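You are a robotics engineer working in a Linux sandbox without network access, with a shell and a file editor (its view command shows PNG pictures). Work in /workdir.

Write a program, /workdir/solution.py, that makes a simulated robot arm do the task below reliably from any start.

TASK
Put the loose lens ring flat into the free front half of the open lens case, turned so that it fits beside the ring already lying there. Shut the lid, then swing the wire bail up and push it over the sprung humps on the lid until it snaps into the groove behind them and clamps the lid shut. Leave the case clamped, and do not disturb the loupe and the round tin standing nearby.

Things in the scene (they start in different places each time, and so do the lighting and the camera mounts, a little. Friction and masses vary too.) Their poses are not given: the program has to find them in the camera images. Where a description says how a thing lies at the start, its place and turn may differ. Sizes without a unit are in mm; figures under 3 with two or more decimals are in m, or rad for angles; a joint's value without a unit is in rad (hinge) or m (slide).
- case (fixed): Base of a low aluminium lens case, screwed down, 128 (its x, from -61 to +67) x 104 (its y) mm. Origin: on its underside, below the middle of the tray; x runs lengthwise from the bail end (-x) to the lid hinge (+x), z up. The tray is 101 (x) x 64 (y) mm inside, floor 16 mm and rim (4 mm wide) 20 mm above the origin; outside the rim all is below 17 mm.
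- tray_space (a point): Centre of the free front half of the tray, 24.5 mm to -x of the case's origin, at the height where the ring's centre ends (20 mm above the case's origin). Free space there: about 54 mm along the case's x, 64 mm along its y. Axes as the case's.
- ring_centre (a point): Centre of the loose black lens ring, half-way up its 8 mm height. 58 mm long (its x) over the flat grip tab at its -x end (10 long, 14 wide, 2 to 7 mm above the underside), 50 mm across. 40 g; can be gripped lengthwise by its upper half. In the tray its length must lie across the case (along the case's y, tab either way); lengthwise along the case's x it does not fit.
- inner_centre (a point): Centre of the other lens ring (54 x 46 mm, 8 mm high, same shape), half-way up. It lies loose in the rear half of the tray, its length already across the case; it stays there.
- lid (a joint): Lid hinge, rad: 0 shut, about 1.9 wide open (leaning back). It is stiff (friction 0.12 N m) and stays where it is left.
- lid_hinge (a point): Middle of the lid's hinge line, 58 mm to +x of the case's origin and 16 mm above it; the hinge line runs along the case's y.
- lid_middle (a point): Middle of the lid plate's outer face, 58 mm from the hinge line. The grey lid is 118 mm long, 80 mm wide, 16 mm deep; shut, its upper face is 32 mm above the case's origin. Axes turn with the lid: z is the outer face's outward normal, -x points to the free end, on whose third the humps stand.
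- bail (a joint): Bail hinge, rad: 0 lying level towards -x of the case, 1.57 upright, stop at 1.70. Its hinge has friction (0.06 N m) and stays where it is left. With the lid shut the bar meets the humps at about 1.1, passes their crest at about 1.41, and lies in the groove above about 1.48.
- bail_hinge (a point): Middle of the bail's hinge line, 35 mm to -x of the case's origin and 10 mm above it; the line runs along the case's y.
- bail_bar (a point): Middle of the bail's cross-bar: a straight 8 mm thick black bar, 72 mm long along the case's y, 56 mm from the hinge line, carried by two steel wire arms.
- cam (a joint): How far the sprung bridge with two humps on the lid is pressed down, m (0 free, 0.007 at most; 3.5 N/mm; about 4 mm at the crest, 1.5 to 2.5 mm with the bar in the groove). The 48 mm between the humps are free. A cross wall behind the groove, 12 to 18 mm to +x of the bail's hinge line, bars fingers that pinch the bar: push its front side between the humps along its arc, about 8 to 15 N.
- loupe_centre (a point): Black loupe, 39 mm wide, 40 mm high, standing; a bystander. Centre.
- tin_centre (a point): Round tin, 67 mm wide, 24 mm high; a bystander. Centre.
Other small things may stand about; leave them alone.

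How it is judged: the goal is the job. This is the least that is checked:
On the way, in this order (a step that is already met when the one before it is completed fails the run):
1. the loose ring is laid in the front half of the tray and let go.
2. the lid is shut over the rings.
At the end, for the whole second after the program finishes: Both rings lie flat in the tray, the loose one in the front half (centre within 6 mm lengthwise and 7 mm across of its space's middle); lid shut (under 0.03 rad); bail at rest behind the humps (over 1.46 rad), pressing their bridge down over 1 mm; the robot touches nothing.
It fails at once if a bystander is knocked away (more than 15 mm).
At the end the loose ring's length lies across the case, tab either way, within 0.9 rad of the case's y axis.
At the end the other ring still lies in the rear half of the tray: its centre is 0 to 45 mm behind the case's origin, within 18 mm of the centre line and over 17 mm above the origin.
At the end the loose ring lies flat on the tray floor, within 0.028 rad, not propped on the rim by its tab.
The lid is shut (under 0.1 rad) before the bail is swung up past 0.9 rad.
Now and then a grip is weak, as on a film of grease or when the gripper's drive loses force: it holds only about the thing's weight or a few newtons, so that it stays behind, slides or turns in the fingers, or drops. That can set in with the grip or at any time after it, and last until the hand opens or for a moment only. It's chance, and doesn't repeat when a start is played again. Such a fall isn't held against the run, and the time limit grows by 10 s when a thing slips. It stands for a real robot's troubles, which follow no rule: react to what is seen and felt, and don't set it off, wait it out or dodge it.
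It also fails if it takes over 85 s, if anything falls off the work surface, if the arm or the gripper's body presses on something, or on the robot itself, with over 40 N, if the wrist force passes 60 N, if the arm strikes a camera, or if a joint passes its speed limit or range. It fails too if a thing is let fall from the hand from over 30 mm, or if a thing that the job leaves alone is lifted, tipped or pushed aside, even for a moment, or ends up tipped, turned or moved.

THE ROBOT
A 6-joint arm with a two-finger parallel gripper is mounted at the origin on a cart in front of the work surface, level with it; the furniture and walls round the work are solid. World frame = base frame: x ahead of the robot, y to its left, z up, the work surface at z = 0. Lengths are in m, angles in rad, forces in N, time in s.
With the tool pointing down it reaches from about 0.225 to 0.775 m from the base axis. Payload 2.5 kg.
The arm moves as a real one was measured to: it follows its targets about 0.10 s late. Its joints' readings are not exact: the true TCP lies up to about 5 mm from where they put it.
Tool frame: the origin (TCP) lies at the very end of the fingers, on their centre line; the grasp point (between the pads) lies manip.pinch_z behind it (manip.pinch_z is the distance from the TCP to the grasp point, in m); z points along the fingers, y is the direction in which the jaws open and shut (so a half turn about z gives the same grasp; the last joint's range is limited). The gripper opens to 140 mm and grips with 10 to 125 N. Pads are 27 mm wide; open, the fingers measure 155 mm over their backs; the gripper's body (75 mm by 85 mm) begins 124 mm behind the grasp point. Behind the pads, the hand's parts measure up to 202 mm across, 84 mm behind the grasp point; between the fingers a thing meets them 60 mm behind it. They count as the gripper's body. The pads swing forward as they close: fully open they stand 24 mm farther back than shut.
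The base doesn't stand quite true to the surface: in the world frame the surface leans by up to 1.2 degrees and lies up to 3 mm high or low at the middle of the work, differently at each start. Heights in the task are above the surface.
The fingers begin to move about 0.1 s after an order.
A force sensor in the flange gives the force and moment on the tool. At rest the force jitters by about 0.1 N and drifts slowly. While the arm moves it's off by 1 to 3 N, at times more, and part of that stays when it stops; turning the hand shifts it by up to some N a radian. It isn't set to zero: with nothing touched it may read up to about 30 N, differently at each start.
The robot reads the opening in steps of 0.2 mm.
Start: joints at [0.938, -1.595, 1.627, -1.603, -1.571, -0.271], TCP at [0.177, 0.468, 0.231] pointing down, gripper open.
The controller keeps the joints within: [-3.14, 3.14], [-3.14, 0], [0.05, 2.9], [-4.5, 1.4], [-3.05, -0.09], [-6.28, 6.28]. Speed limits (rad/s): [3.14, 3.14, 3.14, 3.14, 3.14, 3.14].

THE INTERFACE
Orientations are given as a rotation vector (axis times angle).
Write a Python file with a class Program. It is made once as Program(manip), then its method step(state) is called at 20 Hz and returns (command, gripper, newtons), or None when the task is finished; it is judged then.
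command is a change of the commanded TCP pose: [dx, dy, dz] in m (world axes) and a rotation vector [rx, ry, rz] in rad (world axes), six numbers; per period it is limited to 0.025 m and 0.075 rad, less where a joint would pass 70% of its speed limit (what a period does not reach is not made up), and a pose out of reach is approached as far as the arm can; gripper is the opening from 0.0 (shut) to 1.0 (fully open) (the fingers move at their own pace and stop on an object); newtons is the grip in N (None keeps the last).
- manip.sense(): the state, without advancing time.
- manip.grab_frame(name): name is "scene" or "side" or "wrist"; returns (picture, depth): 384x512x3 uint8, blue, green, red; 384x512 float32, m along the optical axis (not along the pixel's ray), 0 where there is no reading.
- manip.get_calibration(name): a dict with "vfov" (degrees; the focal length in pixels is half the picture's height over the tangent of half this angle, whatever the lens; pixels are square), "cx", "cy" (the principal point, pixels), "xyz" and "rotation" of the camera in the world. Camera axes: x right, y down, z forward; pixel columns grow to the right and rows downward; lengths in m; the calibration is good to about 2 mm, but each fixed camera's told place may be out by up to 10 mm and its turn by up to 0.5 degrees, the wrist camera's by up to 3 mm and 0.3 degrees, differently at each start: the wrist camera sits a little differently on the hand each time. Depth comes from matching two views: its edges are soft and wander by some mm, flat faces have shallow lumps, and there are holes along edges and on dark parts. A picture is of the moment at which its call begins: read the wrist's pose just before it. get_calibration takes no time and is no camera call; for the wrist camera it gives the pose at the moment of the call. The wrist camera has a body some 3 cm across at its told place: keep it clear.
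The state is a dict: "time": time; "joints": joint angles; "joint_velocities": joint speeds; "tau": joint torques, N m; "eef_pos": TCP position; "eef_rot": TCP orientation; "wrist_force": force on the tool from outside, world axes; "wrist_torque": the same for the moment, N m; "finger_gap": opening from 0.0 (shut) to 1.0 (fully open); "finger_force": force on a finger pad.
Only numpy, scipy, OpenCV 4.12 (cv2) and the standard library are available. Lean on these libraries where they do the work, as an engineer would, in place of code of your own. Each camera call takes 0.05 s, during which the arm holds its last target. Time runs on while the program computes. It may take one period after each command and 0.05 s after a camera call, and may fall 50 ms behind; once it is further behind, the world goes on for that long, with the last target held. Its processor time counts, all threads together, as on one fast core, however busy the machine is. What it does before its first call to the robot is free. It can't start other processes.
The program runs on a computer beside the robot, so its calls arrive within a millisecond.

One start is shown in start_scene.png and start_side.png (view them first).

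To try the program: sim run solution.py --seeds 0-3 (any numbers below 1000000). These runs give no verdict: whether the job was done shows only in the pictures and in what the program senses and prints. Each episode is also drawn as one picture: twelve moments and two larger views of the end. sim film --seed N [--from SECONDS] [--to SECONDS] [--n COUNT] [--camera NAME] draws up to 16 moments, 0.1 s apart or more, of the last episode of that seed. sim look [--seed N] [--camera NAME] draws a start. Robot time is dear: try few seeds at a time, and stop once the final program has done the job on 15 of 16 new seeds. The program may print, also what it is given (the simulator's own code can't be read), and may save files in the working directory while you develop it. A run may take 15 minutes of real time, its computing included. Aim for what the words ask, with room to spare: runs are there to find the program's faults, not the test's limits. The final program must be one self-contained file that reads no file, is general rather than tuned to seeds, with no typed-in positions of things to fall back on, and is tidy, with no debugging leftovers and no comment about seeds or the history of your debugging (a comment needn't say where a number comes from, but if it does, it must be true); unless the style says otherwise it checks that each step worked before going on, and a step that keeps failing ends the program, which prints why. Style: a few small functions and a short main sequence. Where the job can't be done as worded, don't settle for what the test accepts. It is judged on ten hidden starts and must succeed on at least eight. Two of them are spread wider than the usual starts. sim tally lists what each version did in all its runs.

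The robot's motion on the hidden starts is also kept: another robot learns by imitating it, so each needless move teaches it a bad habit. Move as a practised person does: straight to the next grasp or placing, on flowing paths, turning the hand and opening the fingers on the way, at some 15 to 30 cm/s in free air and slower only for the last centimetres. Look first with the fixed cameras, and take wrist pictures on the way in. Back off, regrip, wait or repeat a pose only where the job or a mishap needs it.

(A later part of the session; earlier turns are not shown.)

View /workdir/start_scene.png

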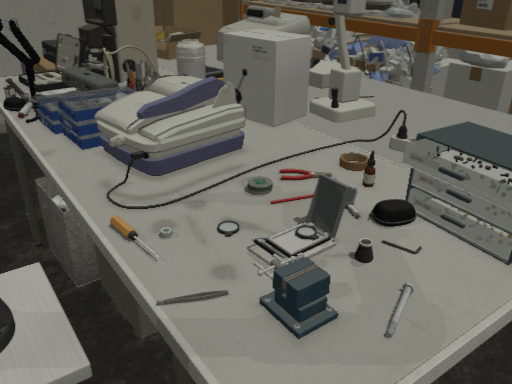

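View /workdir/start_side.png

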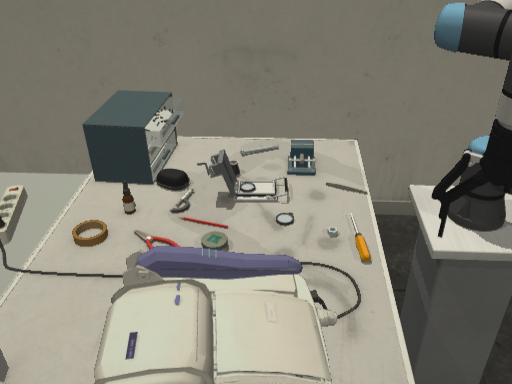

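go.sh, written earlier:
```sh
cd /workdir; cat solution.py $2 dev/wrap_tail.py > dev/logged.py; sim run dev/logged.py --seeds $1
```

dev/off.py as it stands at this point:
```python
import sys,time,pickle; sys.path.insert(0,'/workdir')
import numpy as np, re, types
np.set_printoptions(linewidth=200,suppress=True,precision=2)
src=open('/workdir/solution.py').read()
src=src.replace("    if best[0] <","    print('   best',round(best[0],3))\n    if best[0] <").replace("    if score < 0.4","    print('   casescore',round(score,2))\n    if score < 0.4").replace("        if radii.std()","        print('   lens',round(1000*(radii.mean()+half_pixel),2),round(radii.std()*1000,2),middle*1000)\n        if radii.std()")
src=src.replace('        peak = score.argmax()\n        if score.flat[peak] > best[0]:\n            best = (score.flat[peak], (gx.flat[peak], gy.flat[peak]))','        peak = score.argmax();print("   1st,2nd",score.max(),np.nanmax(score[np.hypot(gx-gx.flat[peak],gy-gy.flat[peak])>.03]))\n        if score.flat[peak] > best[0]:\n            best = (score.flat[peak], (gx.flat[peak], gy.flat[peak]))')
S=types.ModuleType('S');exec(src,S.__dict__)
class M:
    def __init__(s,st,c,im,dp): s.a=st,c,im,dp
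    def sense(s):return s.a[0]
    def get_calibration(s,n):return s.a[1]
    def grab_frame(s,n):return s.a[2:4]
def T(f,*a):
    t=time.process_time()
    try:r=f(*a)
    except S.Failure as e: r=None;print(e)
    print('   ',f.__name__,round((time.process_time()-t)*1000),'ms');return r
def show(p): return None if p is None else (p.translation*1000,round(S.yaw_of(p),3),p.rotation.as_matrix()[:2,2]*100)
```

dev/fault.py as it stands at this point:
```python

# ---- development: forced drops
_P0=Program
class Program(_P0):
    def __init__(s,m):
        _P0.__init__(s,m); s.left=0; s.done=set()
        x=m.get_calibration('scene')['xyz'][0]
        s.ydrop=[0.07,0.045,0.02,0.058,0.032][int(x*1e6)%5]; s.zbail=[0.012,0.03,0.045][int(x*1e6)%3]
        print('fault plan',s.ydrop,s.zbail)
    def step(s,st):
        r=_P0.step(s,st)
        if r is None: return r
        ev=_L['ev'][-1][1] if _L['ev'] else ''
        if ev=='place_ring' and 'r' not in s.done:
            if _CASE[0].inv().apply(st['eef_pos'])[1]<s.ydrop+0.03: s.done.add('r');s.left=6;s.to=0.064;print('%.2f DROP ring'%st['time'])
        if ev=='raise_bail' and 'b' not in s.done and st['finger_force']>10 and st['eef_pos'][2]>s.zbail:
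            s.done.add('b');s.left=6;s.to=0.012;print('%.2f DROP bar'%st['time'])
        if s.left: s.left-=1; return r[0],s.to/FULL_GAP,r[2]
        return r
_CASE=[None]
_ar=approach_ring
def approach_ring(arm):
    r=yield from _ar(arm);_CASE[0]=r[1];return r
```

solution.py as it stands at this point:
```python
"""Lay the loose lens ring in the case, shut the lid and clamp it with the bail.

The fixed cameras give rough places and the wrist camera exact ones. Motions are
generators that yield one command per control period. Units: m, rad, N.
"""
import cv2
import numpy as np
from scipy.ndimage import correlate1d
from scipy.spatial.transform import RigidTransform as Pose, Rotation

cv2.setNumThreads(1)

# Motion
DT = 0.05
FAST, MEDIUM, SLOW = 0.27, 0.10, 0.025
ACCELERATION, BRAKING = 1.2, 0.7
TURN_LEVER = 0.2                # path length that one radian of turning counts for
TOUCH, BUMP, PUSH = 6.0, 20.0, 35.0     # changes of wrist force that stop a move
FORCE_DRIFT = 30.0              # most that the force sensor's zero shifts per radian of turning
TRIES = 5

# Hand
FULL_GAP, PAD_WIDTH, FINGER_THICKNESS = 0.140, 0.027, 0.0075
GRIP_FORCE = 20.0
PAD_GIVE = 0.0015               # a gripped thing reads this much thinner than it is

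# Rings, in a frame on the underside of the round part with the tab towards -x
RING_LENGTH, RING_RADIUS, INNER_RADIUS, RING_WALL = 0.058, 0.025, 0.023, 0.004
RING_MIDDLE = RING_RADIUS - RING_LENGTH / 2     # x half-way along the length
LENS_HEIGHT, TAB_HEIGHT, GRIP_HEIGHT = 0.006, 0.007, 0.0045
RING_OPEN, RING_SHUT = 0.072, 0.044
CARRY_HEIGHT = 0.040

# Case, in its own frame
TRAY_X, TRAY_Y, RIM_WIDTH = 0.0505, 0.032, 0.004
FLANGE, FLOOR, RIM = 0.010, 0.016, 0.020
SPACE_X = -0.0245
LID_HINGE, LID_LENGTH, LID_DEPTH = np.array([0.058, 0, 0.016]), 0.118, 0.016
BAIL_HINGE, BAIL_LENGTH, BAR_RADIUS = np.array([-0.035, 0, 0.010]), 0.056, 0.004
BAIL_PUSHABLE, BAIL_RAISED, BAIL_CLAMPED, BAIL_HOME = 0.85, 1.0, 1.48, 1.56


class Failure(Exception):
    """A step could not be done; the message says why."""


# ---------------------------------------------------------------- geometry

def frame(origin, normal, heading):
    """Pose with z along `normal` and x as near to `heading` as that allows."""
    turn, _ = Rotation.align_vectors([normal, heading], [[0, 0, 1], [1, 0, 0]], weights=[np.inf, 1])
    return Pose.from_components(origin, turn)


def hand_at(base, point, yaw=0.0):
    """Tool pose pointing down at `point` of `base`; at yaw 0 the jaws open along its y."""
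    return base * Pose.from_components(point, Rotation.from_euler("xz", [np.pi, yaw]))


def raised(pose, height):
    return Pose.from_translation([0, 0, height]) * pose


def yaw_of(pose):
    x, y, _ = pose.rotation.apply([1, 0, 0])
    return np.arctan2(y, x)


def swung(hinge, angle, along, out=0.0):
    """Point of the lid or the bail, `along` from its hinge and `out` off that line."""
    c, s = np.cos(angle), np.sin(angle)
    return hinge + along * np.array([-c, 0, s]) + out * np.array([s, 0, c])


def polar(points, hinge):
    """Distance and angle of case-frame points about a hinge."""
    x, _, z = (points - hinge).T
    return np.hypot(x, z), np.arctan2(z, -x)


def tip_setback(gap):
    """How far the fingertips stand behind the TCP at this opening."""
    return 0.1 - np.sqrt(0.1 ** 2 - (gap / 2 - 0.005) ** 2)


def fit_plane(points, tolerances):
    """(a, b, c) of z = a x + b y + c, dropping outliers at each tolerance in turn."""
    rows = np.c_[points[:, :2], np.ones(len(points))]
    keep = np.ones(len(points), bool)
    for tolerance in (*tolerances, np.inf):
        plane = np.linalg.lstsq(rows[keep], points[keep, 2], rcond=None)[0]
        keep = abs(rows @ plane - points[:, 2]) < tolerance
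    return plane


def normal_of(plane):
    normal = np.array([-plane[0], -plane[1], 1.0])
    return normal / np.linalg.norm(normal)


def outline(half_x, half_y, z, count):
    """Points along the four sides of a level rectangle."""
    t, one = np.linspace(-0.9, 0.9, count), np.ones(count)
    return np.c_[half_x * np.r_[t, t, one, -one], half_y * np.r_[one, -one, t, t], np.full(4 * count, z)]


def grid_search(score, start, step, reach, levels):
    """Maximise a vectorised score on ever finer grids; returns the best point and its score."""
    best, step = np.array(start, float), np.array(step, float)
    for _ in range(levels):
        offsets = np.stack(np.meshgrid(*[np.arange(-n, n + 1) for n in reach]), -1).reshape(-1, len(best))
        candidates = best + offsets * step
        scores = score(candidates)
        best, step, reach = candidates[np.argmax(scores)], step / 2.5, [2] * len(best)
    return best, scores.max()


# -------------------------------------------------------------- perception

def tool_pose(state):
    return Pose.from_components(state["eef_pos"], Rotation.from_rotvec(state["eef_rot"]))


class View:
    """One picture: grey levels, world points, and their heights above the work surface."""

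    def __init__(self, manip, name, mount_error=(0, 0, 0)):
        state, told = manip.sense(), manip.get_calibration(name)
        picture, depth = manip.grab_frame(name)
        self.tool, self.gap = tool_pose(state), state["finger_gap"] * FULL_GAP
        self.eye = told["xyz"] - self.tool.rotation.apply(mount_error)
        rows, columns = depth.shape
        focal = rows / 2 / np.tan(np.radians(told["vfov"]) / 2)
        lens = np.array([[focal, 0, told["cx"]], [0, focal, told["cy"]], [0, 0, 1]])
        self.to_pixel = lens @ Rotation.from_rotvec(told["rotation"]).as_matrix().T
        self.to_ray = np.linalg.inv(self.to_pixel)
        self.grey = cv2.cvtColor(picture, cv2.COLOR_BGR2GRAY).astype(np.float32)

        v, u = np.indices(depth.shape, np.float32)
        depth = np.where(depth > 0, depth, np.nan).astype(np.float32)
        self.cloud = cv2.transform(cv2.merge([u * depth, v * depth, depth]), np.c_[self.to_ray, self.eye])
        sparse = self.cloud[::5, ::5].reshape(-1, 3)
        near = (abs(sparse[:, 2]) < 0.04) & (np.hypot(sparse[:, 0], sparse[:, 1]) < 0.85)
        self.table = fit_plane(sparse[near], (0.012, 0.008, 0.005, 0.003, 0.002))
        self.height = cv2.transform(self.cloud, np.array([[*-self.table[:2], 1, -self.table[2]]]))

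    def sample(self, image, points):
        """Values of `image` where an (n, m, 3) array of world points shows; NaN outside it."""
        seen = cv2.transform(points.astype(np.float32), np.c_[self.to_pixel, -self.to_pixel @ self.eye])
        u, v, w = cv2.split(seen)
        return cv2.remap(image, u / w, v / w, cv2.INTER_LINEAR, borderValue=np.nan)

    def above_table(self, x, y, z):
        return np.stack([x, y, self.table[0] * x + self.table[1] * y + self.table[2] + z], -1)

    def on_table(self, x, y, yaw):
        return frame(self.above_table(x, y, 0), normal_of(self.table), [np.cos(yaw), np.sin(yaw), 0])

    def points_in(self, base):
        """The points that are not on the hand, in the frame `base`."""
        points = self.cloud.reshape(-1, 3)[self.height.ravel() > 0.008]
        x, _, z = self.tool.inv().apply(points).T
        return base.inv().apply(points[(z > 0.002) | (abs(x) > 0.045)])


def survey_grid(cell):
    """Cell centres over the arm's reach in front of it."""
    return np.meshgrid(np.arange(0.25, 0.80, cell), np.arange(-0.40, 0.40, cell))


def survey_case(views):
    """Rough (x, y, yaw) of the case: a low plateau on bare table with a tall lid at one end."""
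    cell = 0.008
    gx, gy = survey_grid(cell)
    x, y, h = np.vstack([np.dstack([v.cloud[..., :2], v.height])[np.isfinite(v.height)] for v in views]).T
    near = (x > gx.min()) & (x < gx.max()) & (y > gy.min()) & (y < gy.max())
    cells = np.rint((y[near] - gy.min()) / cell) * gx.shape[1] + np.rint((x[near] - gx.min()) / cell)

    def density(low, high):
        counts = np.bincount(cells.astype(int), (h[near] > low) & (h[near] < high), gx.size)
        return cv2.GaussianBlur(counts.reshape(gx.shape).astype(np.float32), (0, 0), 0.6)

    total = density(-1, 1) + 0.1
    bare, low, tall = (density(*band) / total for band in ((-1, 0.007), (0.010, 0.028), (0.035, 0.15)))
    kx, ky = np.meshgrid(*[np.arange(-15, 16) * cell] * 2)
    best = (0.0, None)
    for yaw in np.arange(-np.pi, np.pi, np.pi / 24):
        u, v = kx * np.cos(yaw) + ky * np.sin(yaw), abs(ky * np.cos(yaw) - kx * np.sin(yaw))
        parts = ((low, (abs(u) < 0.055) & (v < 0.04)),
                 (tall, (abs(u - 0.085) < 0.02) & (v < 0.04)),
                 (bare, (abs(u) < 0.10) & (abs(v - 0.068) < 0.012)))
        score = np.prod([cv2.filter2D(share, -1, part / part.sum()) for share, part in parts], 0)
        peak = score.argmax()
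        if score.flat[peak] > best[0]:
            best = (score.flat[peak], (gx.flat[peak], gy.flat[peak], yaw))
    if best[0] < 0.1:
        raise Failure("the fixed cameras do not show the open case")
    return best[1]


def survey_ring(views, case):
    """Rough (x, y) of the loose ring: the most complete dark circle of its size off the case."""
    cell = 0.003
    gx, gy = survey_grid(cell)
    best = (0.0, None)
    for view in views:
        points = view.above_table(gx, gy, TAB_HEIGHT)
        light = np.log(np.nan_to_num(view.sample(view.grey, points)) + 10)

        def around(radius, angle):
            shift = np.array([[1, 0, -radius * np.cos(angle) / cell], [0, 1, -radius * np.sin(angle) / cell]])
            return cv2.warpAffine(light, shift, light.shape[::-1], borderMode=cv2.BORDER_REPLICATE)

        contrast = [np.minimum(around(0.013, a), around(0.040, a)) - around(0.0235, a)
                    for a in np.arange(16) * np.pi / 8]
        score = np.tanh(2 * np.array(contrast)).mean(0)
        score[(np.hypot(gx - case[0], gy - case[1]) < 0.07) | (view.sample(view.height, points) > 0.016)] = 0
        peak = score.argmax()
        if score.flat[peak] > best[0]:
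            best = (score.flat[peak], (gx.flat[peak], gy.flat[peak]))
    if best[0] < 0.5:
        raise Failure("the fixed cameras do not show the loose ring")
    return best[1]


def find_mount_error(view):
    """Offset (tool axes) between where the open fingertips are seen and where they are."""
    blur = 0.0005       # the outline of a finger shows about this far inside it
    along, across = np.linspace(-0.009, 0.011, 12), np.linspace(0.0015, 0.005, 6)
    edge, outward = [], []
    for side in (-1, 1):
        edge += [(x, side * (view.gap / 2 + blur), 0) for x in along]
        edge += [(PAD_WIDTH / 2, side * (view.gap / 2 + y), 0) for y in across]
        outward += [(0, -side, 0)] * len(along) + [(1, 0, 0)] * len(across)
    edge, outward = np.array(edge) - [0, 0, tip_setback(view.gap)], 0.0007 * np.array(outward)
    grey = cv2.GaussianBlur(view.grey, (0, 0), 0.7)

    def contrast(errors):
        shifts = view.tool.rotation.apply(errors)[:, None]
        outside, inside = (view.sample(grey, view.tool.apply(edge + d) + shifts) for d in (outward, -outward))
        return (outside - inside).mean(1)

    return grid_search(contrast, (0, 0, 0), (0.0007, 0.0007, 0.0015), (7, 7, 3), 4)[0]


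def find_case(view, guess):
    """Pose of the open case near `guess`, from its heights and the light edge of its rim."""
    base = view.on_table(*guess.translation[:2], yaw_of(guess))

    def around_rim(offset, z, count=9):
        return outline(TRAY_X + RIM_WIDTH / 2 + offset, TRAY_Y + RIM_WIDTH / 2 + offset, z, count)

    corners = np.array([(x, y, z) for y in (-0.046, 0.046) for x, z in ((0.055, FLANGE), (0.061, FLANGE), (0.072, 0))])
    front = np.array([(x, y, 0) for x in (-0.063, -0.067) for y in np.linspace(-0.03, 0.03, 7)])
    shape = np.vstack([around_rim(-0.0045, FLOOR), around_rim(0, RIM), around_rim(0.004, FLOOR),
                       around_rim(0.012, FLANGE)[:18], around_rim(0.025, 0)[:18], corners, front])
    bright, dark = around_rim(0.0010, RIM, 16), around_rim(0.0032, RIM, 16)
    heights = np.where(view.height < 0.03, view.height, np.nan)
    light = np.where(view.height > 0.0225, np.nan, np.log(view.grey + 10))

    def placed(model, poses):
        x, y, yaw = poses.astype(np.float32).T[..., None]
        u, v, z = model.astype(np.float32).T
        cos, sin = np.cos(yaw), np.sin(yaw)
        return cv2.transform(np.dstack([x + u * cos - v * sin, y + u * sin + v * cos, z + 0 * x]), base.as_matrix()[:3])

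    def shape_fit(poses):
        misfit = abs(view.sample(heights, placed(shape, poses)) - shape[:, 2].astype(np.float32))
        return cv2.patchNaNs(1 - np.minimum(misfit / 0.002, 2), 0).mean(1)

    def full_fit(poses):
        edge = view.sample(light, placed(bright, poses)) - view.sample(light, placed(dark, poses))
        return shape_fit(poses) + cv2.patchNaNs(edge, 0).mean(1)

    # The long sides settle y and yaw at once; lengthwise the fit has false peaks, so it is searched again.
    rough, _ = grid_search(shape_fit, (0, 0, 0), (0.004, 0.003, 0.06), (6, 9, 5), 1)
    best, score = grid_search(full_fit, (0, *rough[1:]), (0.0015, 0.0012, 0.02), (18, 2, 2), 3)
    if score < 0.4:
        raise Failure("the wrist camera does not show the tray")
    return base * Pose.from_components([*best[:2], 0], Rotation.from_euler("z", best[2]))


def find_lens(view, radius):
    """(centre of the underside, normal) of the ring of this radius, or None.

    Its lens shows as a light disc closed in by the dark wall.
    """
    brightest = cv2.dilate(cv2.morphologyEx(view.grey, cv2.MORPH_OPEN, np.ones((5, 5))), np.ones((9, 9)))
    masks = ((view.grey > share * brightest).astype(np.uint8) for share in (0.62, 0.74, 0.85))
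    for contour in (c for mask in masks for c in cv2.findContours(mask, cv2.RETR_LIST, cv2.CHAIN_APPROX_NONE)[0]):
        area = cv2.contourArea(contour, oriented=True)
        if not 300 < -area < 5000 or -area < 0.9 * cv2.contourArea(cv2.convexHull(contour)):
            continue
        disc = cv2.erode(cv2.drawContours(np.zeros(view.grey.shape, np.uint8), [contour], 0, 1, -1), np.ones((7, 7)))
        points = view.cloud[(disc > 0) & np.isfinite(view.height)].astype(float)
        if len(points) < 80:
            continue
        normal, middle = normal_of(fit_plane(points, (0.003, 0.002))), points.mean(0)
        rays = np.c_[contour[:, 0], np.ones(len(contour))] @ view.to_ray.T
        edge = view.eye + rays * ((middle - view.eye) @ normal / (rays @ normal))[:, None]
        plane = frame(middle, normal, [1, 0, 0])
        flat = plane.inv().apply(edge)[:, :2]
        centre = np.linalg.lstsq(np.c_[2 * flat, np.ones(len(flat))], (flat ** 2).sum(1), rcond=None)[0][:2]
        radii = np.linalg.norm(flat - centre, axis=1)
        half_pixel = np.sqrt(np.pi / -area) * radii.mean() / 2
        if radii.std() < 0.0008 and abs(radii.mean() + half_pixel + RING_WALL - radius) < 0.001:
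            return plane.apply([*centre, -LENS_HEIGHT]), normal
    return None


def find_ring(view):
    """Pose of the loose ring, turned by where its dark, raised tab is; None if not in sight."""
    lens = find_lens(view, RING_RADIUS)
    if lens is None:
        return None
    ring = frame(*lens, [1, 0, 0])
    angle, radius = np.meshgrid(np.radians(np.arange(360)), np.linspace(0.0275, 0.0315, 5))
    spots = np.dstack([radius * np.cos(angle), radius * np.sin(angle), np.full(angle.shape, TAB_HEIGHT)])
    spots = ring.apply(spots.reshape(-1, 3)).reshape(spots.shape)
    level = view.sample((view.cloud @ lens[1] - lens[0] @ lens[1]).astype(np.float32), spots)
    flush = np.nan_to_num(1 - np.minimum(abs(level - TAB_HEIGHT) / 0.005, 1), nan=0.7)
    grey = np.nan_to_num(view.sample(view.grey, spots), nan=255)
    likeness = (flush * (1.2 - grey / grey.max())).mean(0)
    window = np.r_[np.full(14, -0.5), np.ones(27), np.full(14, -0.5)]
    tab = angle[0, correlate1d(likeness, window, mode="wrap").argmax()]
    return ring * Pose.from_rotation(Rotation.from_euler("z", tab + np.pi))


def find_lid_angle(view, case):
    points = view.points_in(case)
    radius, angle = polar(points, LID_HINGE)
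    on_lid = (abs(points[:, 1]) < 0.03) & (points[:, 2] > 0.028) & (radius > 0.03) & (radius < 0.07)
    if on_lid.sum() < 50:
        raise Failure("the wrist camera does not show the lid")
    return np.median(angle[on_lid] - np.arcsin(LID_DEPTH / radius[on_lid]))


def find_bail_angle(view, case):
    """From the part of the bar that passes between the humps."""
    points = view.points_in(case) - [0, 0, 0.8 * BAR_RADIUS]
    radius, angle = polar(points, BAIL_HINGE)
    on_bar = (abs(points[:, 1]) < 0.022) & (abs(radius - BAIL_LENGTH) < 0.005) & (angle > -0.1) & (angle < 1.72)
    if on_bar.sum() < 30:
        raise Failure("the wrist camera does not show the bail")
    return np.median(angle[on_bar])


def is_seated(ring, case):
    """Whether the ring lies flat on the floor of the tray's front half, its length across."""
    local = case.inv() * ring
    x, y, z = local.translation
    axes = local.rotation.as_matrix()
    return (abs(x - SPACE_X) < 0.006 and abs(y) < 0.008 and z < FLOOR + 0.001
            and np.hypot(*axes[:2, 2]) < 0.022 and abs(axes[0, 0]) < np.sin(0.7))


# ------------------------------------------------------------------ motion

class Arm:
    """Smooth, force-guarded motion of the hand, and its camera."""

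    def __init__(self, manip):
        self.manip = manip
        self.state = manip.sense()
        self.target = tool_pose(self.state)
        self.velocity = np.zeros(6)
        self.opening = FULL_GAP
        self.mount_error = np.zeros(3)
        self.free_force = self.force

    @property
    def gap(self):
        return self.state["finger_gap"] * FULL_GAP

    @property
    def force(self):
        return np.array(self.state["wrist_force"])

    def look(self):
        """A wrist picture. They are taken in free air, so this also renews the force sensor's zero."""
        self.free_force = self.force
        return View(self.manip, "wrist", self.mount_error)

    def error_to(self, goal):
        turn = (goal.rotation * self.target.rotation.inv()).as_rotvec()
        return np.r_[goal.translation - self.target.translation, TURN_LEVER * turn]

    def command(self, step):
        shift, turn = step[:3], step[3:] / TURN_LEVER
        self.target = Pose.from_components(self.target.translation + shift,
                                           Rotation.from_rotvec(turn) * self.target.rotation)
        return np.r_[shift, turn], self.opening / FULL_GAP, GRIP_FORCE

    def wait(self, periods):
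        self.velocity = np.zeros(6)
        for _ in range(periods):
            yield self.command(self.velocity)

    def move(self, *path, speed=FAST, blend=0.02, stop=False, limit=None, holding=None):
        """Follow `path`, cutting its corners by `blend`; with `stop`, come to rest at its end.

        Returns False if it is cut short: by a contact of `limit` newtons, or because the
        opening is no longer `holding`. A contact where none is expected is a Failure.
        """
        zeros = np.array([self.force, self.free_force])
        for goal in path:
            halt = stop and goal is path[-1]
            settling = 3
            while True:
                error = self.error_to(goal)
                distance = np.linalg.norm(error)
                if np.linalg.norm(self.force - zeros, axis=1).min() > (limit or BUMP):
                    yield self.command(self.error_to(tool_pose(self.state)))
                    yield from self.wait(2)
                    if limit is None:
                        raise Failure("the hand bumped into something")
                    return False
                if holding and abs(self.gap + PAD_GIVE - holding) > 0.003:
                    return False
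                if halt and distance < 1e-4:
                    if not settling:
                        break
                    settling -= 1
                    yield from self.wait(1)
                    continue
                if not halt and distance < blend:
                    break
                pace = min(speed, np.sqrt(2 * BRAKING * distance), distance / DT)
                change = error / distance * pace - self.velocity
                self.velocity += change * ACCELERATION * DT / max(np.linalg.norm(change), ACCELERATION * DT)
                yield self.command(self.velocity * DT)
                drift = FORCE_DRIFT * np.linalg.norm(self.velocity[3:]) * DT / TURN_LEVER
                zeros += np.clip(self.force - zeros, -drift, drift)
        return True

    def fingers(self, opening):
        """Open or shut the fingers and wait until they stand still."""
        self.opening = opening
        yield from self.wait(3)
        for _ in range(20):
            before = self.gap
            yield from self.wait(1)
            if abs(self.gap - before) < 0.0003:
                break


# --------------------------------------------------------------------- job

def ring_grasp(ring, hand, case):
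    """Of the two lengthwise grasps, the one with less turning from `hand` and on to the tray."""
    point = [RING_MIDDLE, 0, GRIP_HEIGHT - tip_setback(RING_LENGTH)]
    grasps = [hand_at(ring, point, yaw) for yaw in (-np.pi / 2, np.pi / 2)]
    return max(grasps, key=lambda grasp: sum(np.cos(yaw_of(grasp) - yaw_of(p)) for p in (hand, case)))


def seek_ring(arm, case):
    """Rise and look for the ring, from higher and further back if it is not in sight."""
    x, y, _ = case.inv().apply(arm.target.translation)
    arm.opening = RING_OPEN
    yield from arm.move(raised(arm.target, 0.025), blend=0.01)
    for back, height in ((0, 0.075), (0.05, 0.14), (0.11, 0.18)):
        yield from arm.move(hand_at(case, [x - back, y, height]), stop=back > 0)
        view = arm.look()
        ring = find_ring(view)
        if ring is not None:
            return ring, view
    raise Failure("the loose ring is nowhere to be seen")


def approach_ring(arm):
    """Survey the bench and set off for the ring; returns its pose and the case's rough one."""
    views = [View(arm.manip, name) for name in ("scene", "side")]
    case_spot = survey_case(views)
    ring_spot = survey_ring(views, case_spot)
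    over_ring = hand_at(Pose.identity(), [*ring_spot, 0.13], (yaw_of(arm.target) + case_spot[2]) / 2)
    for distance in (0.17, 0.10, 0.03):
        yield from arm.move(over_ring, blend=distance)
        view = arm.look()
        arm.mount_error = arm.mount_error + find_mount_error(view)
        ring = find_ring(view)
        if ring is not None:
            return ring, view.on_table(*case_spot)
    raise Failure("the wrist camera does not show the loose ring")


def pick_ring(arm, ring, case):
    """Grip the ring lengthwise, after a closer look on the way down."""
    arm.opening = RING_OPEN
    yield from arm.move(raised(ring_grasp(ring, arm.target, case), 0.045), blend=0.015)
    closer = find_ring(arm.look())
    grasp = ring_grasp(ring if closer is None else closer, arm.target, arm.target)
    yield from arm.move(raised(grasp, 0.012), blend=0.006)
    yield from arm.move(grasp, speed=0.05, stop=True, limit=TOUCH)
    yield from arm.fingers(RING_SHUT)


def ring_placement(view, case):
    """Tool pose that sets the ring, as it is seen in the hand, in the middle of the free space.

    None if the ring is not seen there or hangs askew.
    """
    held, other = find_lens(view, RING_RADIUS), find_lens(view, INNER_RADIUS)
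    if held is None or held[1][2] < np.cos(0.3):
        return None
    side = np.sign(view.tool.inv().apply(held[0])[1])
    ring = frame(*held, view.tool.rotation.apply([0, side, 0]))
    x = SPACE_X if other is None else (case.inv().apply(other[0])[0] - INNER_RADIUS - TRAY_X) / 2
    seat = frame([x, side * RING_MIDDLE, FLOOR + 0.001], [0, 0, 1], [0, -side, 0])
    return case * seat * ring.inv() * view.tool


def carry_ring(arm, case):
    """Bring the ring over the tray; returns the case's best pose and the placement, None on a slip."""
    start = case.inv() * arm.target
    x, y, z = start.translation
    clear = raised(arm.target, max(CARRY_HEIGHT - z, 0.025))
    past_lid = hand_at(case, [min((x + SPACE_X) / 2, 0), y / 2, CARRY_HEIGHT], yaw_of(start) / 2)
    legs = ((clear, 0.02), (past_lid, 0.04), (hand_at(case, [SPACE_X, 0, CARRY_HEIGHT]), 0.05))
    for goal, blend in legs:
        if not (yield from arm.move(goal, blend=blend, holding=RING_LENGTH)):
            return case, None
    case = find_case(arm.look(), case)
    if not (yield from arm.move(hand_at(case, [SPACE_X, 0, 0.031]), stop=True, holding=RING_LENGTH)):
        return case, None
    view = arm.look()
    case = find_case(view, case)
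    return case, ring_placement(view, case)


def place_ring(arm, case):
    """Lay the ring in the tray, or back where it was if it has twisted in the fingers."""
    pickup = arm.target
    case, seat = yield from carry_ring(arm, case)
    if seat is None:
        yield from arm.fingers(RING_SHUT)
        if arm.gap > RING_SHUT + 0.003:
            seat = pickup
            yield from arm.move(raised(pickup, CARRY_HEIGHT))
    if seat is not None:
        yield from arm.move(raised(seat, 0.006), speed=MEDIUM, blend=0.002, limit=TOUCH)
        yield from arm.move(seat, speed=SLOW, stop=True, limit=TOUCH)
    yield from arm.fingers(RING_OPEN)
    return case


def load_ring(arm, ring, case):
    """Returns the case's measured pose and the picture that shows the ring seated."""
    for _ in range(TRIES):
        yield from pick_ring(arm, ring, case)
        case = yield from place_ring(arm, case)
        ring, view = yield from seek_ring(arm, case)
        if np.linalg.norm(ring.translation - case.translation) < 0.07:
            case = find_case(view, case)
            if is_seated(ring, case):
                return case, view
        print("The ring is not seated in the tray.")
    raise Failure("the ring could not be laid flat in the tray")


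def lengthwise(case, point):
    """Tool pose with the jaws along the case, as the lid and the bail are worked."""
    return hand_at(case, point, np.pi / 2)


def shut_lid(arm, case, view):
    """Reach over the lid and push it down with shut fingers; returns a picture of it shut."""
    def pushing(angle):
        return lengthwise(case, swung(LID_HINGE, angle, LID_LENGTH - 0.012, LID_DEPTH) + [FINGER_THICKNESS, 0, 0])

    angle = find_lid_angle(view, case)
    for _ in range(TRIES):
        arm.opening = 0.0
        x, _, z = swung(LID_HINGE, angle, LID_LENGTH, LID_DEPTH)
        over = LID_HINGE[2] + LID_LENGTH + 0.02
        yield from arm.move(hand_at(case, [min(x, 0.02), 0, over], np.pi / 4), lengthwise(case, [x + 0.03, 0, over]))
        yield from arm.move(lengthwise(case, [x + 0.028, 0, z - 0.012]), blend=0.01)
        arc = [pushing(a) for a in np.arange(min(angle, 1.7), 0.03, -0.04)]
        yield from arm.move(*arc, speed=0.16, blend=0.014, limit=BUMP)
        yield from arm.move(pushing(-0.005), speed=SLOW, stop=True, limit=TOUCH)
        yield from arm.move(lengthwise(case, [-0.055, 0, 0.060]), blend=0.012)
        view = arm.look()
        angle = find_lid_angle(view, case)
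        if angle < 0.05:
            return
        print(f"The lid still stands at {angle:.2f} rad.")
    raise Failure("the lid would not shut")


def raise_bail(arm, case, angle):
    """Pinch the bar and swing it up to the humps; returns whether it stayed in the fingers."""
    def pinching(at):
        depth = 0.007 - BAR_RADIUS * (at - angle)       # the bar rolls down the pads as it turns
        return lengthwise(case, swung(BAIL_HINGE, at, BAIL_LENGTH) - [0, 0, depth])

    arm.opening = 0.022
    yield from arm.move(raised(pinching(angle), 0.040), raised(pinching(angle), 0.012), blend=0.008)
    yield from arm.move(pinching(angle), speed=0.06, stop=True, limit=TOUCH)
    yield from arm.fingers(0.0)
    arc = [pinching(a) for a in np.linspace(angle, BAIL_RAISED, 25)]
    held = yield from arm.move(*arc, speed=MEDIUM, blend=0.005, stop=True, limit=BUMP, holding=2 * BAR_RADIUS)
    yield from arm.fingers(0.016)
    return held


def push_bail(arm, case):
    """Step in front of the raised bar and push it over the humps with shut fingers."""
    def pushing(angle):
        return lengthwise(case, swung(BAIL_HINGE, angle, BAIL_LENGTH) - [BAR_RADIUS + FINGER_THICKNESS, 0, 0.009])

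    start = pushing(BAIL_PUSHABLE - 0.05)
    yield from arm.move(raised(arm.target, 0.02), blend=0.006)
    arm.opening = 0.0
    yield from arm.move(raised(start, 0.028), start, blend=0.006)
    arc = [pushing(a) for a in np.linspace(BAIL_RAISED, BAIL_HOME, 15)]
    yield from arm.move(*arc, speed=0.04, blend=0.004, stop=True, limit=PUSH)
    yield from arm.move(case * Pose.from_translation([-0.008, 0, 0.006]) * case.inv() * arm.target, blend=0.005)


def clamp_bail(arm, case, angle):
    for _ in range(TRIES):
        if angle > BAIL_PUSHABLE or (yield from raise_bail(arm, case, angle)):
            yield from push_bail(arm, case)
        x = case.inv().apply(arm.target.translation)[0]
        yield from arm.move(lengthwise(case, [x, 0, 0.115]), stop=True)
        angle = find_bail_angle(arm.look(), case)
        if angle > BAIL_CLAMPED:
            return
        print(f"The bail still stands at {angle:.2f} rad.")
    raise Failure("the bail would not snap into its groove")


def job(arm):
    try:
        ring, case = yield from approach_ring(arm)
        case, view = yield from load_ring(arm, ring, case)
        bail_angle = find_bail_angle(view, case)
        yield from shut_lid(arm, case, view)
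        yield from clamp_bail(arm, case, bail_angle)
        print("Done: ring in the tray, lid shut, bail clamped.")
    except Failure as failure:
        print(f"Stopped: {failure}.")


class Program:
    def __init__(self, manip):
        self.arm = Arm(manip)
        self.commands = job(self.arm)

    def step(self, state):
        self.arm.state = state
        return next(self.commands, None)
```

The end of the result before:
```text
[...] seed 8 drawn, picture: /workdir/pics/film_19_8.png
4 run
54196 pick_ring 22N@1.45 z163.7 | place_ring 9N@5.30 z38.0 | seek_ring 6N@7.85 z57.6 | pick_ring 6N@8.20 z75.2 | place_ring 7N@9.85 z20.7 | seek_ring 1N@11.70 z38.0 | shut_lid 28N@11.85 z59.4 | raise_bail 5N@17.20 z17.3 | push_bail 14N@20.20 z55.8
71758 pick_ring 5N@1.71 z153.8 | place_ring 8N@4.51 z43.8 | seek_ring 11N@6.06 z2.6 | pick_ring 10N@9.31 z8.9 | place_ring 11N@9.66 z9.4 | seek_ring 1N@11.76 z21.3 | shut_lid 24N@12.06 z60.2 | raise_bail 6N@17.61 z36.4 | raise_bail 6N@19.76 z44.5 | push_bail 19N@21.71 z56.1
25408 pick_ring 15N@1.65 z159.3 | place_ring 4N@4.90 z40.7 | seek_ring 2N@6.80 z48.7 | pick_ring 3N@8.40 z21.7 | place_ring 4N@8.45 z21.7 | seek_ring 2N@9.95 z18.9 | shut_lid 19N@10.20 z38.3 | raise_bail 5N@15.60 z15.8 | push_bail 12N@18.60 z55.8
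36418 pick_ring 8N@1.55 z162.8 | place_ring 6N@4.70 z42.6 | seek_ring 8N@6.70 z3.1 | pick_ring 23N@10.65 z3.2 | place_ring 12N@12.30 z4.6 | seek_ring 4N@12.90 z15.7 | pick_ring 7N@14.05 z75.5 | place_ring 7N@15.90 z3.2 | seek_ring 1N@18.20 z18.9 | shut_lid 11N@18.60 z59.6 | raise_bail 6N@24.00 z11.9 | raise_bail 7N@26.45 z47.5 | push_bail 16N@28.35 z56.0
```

```bash
cd /workdir; cat > dev/t4.py <<'E'
from off import *
import cv2
ims=[]
for k,t in (('71758',6.96),('71758',7.76),('25408',6.8),('25408',7.4),('36418',8.15),('36418',9.95)):
    L=pickle.load(open('data/run_%s.pkl'%k,'rb'));f=min(L['frames'],key=lambda f:abs(f[0]['time']-t));ims.append((255*(f[2]/255.)**.7).astype(np.uint8))
    print(k,t,show(S.find_ring(S.View(M(*f[:4]),'wrist',L['mount']))))
cv2.imwrite('pics/f.png',np.vstack([np.hstack(ims[:3]),np.hstack(ims[3:])]))
E
python3 dev/t4.py
```

View /workdir/pics/f.png

```text
   lens 28.37 4.98 [410.    22.43   4.68]
   lens 32.5 11.92 [398.23 275.71   6.51]
   lens 17.36 4.59 [461.99  42.2    4.36]
   lens 18.69 0.27 [571.17  55.42  24.31]
   lens 22.41 9.62 [606.07  45.83  19.47]
   lens 23.4 5.83 [402.78  19.56   4.78]
   lens 32.2 11.62 [397.73 275.74   6.52]
   lens 32.19 10.4 [466.43 114.02   5.94]
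   lens 18.25 0.29 [571.12  55.45  24.33]
   lens 22.85 5.72 [402.36  19.19   4.78]
   lens 13.37 2.82 [462.69  42.91   3.9 ]
   lens 14.43 4.34 [542.9  123.87  14.15]
   lens 17.81 0.33 [571.25  55.47  24.35]
   lens 12.29 3.68 [606.44  47.82  19.09]
   lens 42.61 14.66 [652.92  56.7  113.36]
71758 6.96 None
   lens 1062.38 127.87 [ 106.83  -57.01 -165.7 ]
   lens 32.84 10.38 [303.32 334.6    8.15]
   lens 40.83 12.2 [315.03  25.03   6.36]
   lens 37.13 10.47 [376.02 440.36   7.52]
   lens 20.95 0.29 [543.93 115.27  16.83]
71758 7.76 (array([543.58, 113.65,  11.05]), np.float64(-0.937), array([ 3.02, 32.55]))
   lens 33.23 13.42 [489.37 314.12   5.36]
   lens 9.9 2.19 [496.89 -16.88  -0.49]
   lens 20.61 0.31 [564.28  40.19  26.48]
25408 6.8 (array([564.17,  41.05,  20.54]), np.float64(-1.8), array([ -2.88, -14.98]))
   lens 20.95 8.76 [407.35  13.87  -0.56]
   lens 30.9 10.05 [428.76 267.43   3.87]
   lens 30.57 8.57 [471.05 -79.49  -1.79]
   lens 18.89 0.24 [605.51  12.88  22.73]
   lens 12.9 4.17 [641.38   0.72  18.52]
   lens 20.45 8.82 [406.55  14.24  -0.61]
   lens 29.93 9.5 [428.4  267.51   3.88]
   lens 30.24 8.51 [471.2  -79.47  -1.79]
   lens 18.54 0.24 [605.48  12.75  22.75]
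   lens 12.25 4.06 [641.33   0.72  18.52]
   lens 20.04 8.77 [406.74  14.18  -0.6 ]
   lens 29.21 9.39 [427.83 267.9    3.87]
   lens 24.77 8.12 [396.57  -9.25  -1.18]
   lens 11.55 2.01 [455.28  -0.71  -0.47]
   lens 28.7 7.75 [471.45 -79.21  -1.79]
   lens 37.76 11.08 [486.47  90.83   1.34]
   lens 18.19 0.26 [605.39  12.86  22.75]
   lens 11.72 3.98 [641.37   0.59  18.5 ]
25408 7.4 None
   lens 50.52 19.26 [-483.22  438.47 -742.55]
   lens 35.77 13.77 [305.78 212.61  10.06]
   lens 36.54 10.28 [364.28 -27.53   2.36]
   lens 20.09 1.66 [496.07  89.02   6.98]
   lens 18.75 0.27 [544.04  16.33  22.87]
   lens 123.22 36.68 [640.45  30.98  88.54]
   lens 34.68 12.65 [300.51 213.88   8.58]
   lens 33.52 11.54 [363.98 -29.32   2.36]
   lens 19.64 1.7 [496.14  88.98   6.99]
   lens 18.3 0.28 [544.06  16.31  22.89]
   lens 112.67 35.09 [639.17  31.31  90.55]
   lens 49.56 19.05 [-484.39  437.51 -742.41]
   lens 35.51 12.42 [310.68 211.6   12.64]
   lens 19.28 1.63 [496.08  89.03   7.  ]
   lens 17.87 0.32 [544.06  16.33  22.91]
   lens 14.86 5.73 [692.16 -16.99  -0.01]
36418 8.15 None
   lens 36.08 11.07 [500.39 -83.67   2.88]
   lens 42113.08 156.7 [ -36.21  114.99 -290.27]
   lens 20.69 0.24 [495.67  88.71   6.91]
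36418 9.95 (array([495.46,  88.54,   0.91]), np.float64(-0.419), array([ 0.91, -0.39]))
```

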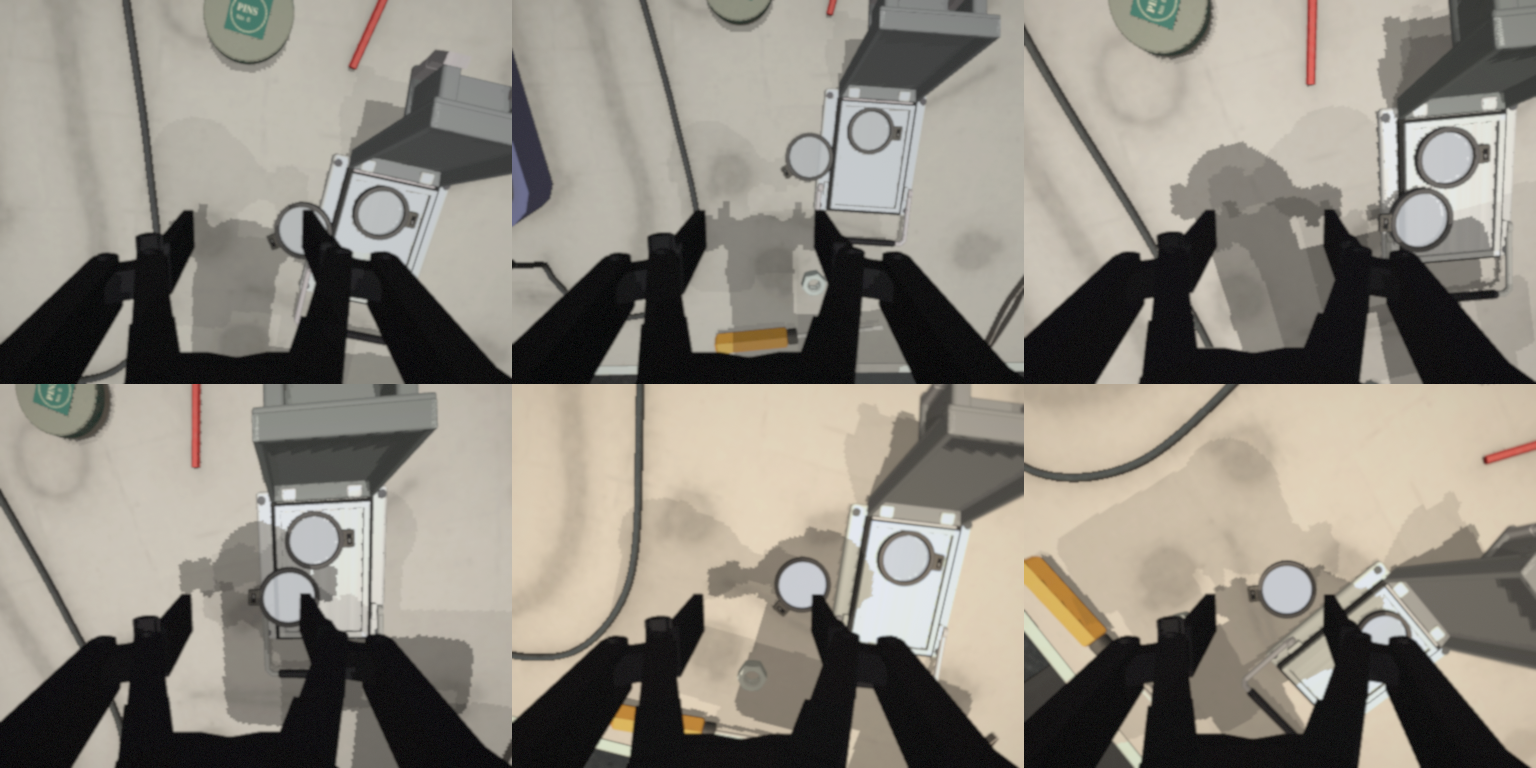

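```bash
cd /workdir; python3 - <<'E'
s=open('solution.py').read()
def rep(a,b):
    global s
    assert a in s,a
    s=s.replace(a,b)
rep("TOUCH, BUMP, PUSH = 6.0,","TOUCH, BUMP, PUSH = 8.0,")
# lens finder split in two
a=s.index("def find_lens(");b=s.index("def find_ring(")
s=s[:a]+'''def light_discs(grey):
    """Outlines of light, convex patches in a dark border, each with how many pixels it is undersized."""
    brightest = cv2.dilate(cv2.morphologyEx(grey, cv2.MORPH_OPEN, np.ones((5, 5))), np.ones((9, 9)))
    for share, inset in ((0.62, 0.7), (0.74, 1.15), (0.85, 1.6)):
        light = (grey > share * brightest).astype(np.uint8)
        for contour in cv2.findContours(light, cv2.RETR_LIST, cv2.CHAIN_APPROX_NONE)[0]:
            area = -cv2.contourArea(contour, oriented=True)
            if 300 < area < 5000 and area > 0.9 * cv2.contourArea(cv2.convexHull(contour)):
                yield contour, inset


def find_lens(view, radius):
    """(centre of the underside, normal) of the ring of this outer radius, or None."""
    for contour, inset in light_discs(view.grey):
        disc = cv2.drawContours(np.zeros(view.grey.shape, np.uint8), [contour], 0, 1, cv2.FILLED)
        points = view.cloud[(cv2.erode(disc, np.ones((7, 7))) > 0) & np.isfinite(view.height)].astype(float)
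        if len(points) < 80:
            continue
        normal, middle = normal_of(fit_plane(points, (0.003, 0.002))), points.mean(0)
        rays = np.c_[contour[:, 0], np.ones(len(contour))] @ view.to_ray.T
        edge = view.eye + rays * ((middle - view.eye) @ normal / (rays @ normal))[:, None]
        plane = frame(middle, normal, [1, 0, 0])
        flat = plane.inv().apply(edge)[:, :2]
        centre = np.linalg.lstsq(np.c_[2 * flat, np.ones(len(flat))], (flat ** 2).sum(1), rcond=None)[0][:2]
        radii = np.linalg.norm(flat - centre, axis=1)
        outer = radii.mean() + inset * np.linalg.norm(middle - view.eye) / view.focal + RING_WALL
        if radii.std() < 0.0008 and abs(outer - radius) < 0.001:
            return plane.apply([*centre, -LENS_HEIGHT]), normal
    return None


'''+s[b:]
rep('''        focal = rows / 2 / np.tan(np.radians(told["vfov"]) / 2)
        lens = np.array([[focal, 0, told["cx"]], [0, focal, told["cy"]], [0, 0, 1]])''','''        self.focal = len(depth) / 2 / np.tan(np.radians(told["vfov"]) / 2)
        lens = np.array([[self.focal, 0, told["cx"]], [0, self.focal, told["cy"]], [0, 0, 1]])''')
rep("        rows, columns = depth.shape\n","")
rep('''    if held is None or held[1][2] < np.cos(0.3):
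        return None
''','''    if held is None or np.linalg.norm(held[0] - view.tool.translation) > 0.014 or held[1][2] < np.cos(0.3):
        return None
''')
rep("    seat = frame([x, side","    seat = frame([np.clip(x, SPACE_X, SPACE_X + 0.003), side")
rep("if arm.gap > RING_SHUT + 0.003:",'if arm.gap > RING_SHUT + 0.003 and arm.state["finger_force"] > 0.1:')
rep('''    """Grip the ring lengthwise, after a closer look on the way down."""''','''    """Bring the open fingers down round the ring, looking again on the way; False if they touch first."""''')
rep('''    yield from arm.move(grasp, speed=0.05, stop=True, limit=TOUCH)
    yield from arm.fingers(RING_SHUT)
''','''    return (yield from arm.move(grasp, speed=0.05, stop=True, limit=TOUCH))


def draw_ring_clear(arm, ring, case):
    """Take a ring that has fallen close beside the case by its free sides and set it further off."""
    x, y, _ = case.inv().apply(ring.translation)
    spot = frame(ring.translation, case.rotation.apply([0, 0, 1]), case.rotation.apply([1, 0, 0]))
    grasp, aside = (lengthwise(spot, [0, shift, 0.003]) for shift in (0, 0.03 * np.sign(y)))
    yield from arm.move(raised(arm.target, 0.035), raised(grasp, 0.035), raised(grasp, 0.01), blend=0.006)
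    yield from arm.move(grasp, speed=0.05, stop=True, limit=TOUCH)
    yield from arm.fingers(RING_SHUT)
    yield from arm.move(raised(grasp, 0.004), raised(aside, 0.004), aside, speed=MEDIUM, blend=0.003,
                        stop=True, limit=TOUCH)
    yield from arm.fingers(RING_OPEN)
''')
rep("    x, y, _ = case.inv().apply(ring.translation)\n    spot","    _, y, _ = case.inv().apply(ring.translation)\n    spot")
rep("def pick_ring(","def reach_for_ring(")
rep('''        yield from pick_ring(arm, ring, case)
        case = yield from place_ring(arm, case)
''','''        reached = yield from reach_for_ring(arm, ring, case)
        _, y, z = case.inv().apply(ring.translation)
        if not reached and abs(y) < 0.11 and z < 0.004:
            yield from draw_ring_clear(arm, ring, case)
        else:
            yield from arm.fingers(RING_SHUT)
            case = yield from place_ring(arm, case)
''')
# move lengthwise next to hand_at
a=s.index("def lengthwise(");b=s.index("def shut_lid(");blk=s[a:b];s=s[:a]+s[b:]
rep("def raised(",blk+"def raised(")
rep("; returns a picture of it shut.",".")
rep('''        view = arm.look()
        angle = find_lid_angle(view, case)
''','''        angle = find_lid_angle(arm.look(), case)
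''')
rep('''def shut_lid(arm, case, view):''','''def shut_lid(arm, case, angle):''')
rep('''    angle = find_lid_angle(view, case)
    for _''','''    for _''')
rep('''        bail_angle = find_bail_angle(view, case)
        yield from shut_lid(arm, case, view)
''','''        lid_angle, bail_angle = find_lid_angle(view, case), find_bail_angle(view, case)
        yield from shut_lid(arm, case, lid_angle)
''')
rep("if angle < 0.05:","if angle < 0.06:")
open('solution.py','w').write(s)
s=open('dev/off.py').read()
rep("radii.mean()+half_pixel","outer");open('dev/off.py','w').write(s)
s=open('dev/wrap_tail.py').read()
rep("pick_ring","reach_for_ring draw_ring_clear");open('dev/wrap_tail.py','w').write(s)
s=open('dev/fault.py').read()
rep("[0.07,0.045,0.02,0.058,0.032][int(x*1e6)%5]","{36418:0.058,71835:0.0,37411:-0.025,39709:1}[int(x*1e6%1e5)]");rep("[0.012,0.03,0.045][int(x*1e6)%3]","0.0 if s.ydrop>0.05 else 1");rep("s.left=6;s.to=0.064","s.left=4;s.to=0.064");open('dev/fault.py','w').write(s)
E
cat > dev/t5.py <<'E'
from off import *
import glob
out=[];S.print=lambda *a: out.append(a[1:3]) if a[0]=='   lens' and a[2]<.8 else 0
for k in glob.glob('data/run_*'):
    L=pickle.load(open(k,'rb'))
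    for f in L['frames'][2:]: S.find_lens(S.View(M(*f[:4]),'wrist',L['mount']),1)
r=np.array(out)[:,0];h,e=np.histogram(r,np.arange(21,27.1,.25));print(dict(zip(e.tolist(),h.tolist())),r[(r<21)|(r>27)])
E
python3 dev/t5.py; bash dev/go.sh 1-3 dev/fault.py | grep -v "find_case\|survey"| tee dev/last.txt;  bash dev/go.sh 8-8 dev/fault.py | grep -v "find_case\|survey"
```

```text
{21.0: 0, 21.25: 0, 21.5: 0, 21.75: 0, 22.0: 0, 22.25: 0, 22.5: 3, 22.75: 66, 23.0: 57, 23.25: 0, 23.5: 0, 23.75: 0, 24.0: 0, 24.25: 2, 24.5: 31, 24.75: 93, 25.0: 23, 25.25: 13, 25.5: 0, 25.75: 0, 26.0: 0, 26.25: 0, 26.5: 0, 26.75: 0} [19.03  7.51  7.4  18.93 19.04  9.98 19.48 10.38 10.51 19.37]
seed 1: ran (19.5 s, 0.05 s of it while the program computed)
  peaks (forces smoothed over 0.04 s; joint_speed as a share of its limit): {'wrist_N': 19.26, 'joint_speed': 0.41}
  printed:
    fault plan 0.0 1
    1.75     find_mount_error [-1.57 -2.59 -0.95]
    1.75     find_ring P[562.91  79.8    1.34] yaw -2.147 n [2.33 0.41]
    1.75 > reach_for_ring
    3.10     find_ring P[566.38  78.03   0.82] yaw -2.164 n [ 1.85 -0.01]
    4.10 > place_ring
    5.30 DROP ring
    5.45     move cut short {'stop': True, 'holding': 0.058} gap 63.4
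    6.10 > seek_ring
    6.30     find_ring P[533.82 -92.01  22.1 ] yaw -1.347 n [-15.63  -3.34]
    6.30     is_seated False P[-17.81   3.9   20.34] yaw -1.619 n [-17.59   1.5 ]
    The ring is not seated in the tray.
    6.30 > reach_for_ring
    6.60     find_ring P[533.68 -91.94  21.91] yaw -1.330 n [-16.44  -3.38]
    7.65 > place_ring
    8.30     ring_placement in case P[-23.34   0.41  18.79] yaw -0.000 n [0.16 0.74] held [0.15 4.42 1.75] gap 56.4 inner [27.14  3.94 15.91]
    9.10 > seek_ring
    9.35     find_ring P[ 530.77 -101.36   17.66] yaw -1.292 n [ 1.64 -0.15]
    9.35     is_seated True P[-23.23  -4.14  15.88] yaw -1.571 n [-0.13 -0.07]
    9.35     find_lid_angle 1.824
    9.35     find_bail_angle 0.115
    9.35 > shut_lid
    13.35     find_lid_angle 0.020
    13.35 > raise_bail
    15.65 > push_bail
    18.15     find_bail_angle 1.556
    Done: ring in the tray, lid shut, bail clamped.
    log 71835
seed 2: ran (17.01 s, 0.06 s of it while the program computed)
  peaks (forces smoothed over 0.04 s; joint_speed as a share of its limit): {'wrist_N': 18.52, 'joint_speed': 0.36}
  printed:
    fault plan -0.025 1
    1.81     find_mount_error [-2.45  0.16 -0.24]
    1.81     find_ring P[630.46 145.57   1.38] yaw 0.593 n [-0.1  -0.62]
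    1.81 > reach_for_ring
    3.31     find_ring P[631.8  146.82   1.3 ] yaw 0.663 n [-0.41 -1.92]
    4.36 > place_ring
    5.76 DROP ring
    5.91     move cut short {'stop': True, 'holding': 0.058} gap 63.4
    6.56 > seek_ring
    6.76     find_ring P[557.01 -59.07  14.09] yaw 1.326 n [-0.13 -1.37]
    6.76     is_seated True P[-25.61   2.43  15.94] yaw 1.565 n [ 0.25 -0.03]
    6.76     find_lid_angle 1.738
    6.76     find_bail_angle 0.170
    6.76 > shut_lid
    10.71     move cut short {'speed': 0.025, 'stop': True, 'limit': 8.0} gap 0.0
    10.91     find_lid_angle 0.023
    10.91 > raise_bail
    13.16 > push_bail
    15.66     find_bail_angle 1.551
    Done: ring in the tray, lid shut, bail clamped.
    log 37411
seed 3: ran (23.7 s)
  peaks (forces smoothed over 0.04 s; joint_speed as a share of its limit): {'wrist_N': 15.79, 'joint_speed': 0.42}
  printed:
    fault plan 1 0.0
    1.80     find_mount_error [-0.14 -0.53 -2.  ]
    1.80     find_ring P[624.43 107.11   0.57] yaw -2.566 n [-2.23 -1.44]
    1.80 > reach_for_ring
    3.40     find_ring P[625.81 105.49  -0.68] yaw -2.618 n [-2.8  -1.15]
    4.40 > place_ring
    4.40 DROP ring
    4.55     move cut short {'blend': 0.02, 'holding': 0.058} gap 63.4
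    5.20 > seek_ring
    6.30     find_ring P[625.19 105.83  -0.52] yaw -2.618 n [-2.16 -0.66]
    The ring is not seated in the tray.
    6.30 > reach_for_ring
    7.45     find_ring P[625.21 105.41  -0.52] yaw -2.618 n [-2.05 -1.17]
    8.50 > place_ring
    10.45     ring_placement in case P[-23.59   0.31  18.81] yaw -0.000 n [-0.53 -0.19] held [0.26 4.31 1.82] gap 56.4 inner [26.82  4.22 15.89]
    11.25 > seek_ring
    11.50     find_ring P[ 544.01 -104.72   12.44] yaw -1.501 n [-1.62 -0.94]
    11.50     is_seated True P[-23.44  -4.72  15.86] yaw -1.561 n [ 0.26 -0.04]
    11.50     find_lid_angle 1.668
    11.50     find_bail_angle 0.292
    11.50 > shut_lid
    15.50     find_lid_angle 0.019
    15.50 > raise_bail
    16.60 DROP bar
    16.75     move cut short {'speed': 0.1, 'blend': 0.005, 'stop': True, 'limit': 20.0, 'holding': 0.008} gap 11.7
    17.65     find_bail_angle 0.313
    The bail still stands at 0.31 rad.
    17.65 > raise_bail
    19.85 > push_bail
    22.35     find_bail_angle 1.550
    Done: ring in the tray, lid shut, bail clamped.
    log 39709
seed 1 drawn, picture: /workdir/pics/film_22_1.png
seed 2 drawn, picture: /workdir/pics/film_22_2.png
seed 3 drawn, picture: /workdir/pics/film_22_3.png
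3 run
seed 8: ran (23.65 s, 0.05 s of it while the program computed)
  peaks (forces smoothed over 0.04 s; joint_speed as a share of its limit): {'wrist_N': 15.9, 'joint_speed': 0.43}
  printed:
    fault plan 0.058 0.0
    1.45     find_mount_error [-1.33 -1.23 -1.28]
    1.45     find_ring P[483.7  123.03   2.39] yaw 0.297 n [ 0.55 -0.48]
    1.45 > reach_for_ring
    2.60     find_ring P[485.21 124.04   0.96] yaw 0.332 n [0.31 0.46]
    3.60 > place_ring
    4.40 DROP ring
    4.55     move cut short {'blend': 0.05, 'holding': 0.058} gap 63.4
    5.20 > seek_ring
    6.15     find_ring P[495.38  87.96   1.04] yaw -0.419 n [0.8  0.43]
    The ring is not seated in the tray.
    6.15 > reach_for_ring
    7.20     find_ring P[494.94  88.82   1.03] yaw -0.419 n [0.2 0.6]
    8.25 > place_ring
    9.85     ring_placement in case P[-22.54   0.24  18.93] yaw -0.000 n [-0.25 -0.03] held [-0.19  4.24  1.94] gap 56.4 inner [28.03  3.39 15.85]
    10.65 > seek_ring
    10.90     find_ring P[495.72  -0.45  17.15] yaw -1.414 n [ 0.83 -0.01]
    10.90     is_seated True P[-23.03  -3.93  15.9 ] yaw -1.594 n [ 0.08 -0.32]
    10.90     find_lid_angle 1.859
    10.90     find_bail_angle 0.081
    10.90 > shut_lid
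    15.10     find_lid_angle 0.024
    15.10 > raise_bail
    16.25 DROP bar
    16.40     move cut short {'speed': 0.1, 'blend': 0.005, 'stop': True, 'limit': 20.0, 'holding': 0.008} gap 11.7
    17.40     find_bail_angle 0.080
    The bail still stands at 0.08 rad.
    17.40 > raise_bail
    19.80 > push_bail
    22.30     find_bail_angle 1.551
    Done: ring in the tray, lid shut, bail clamped.
    log 36418
seed 8 drawn, picture: /workdir/pics/film_23_8.png
1 run
```

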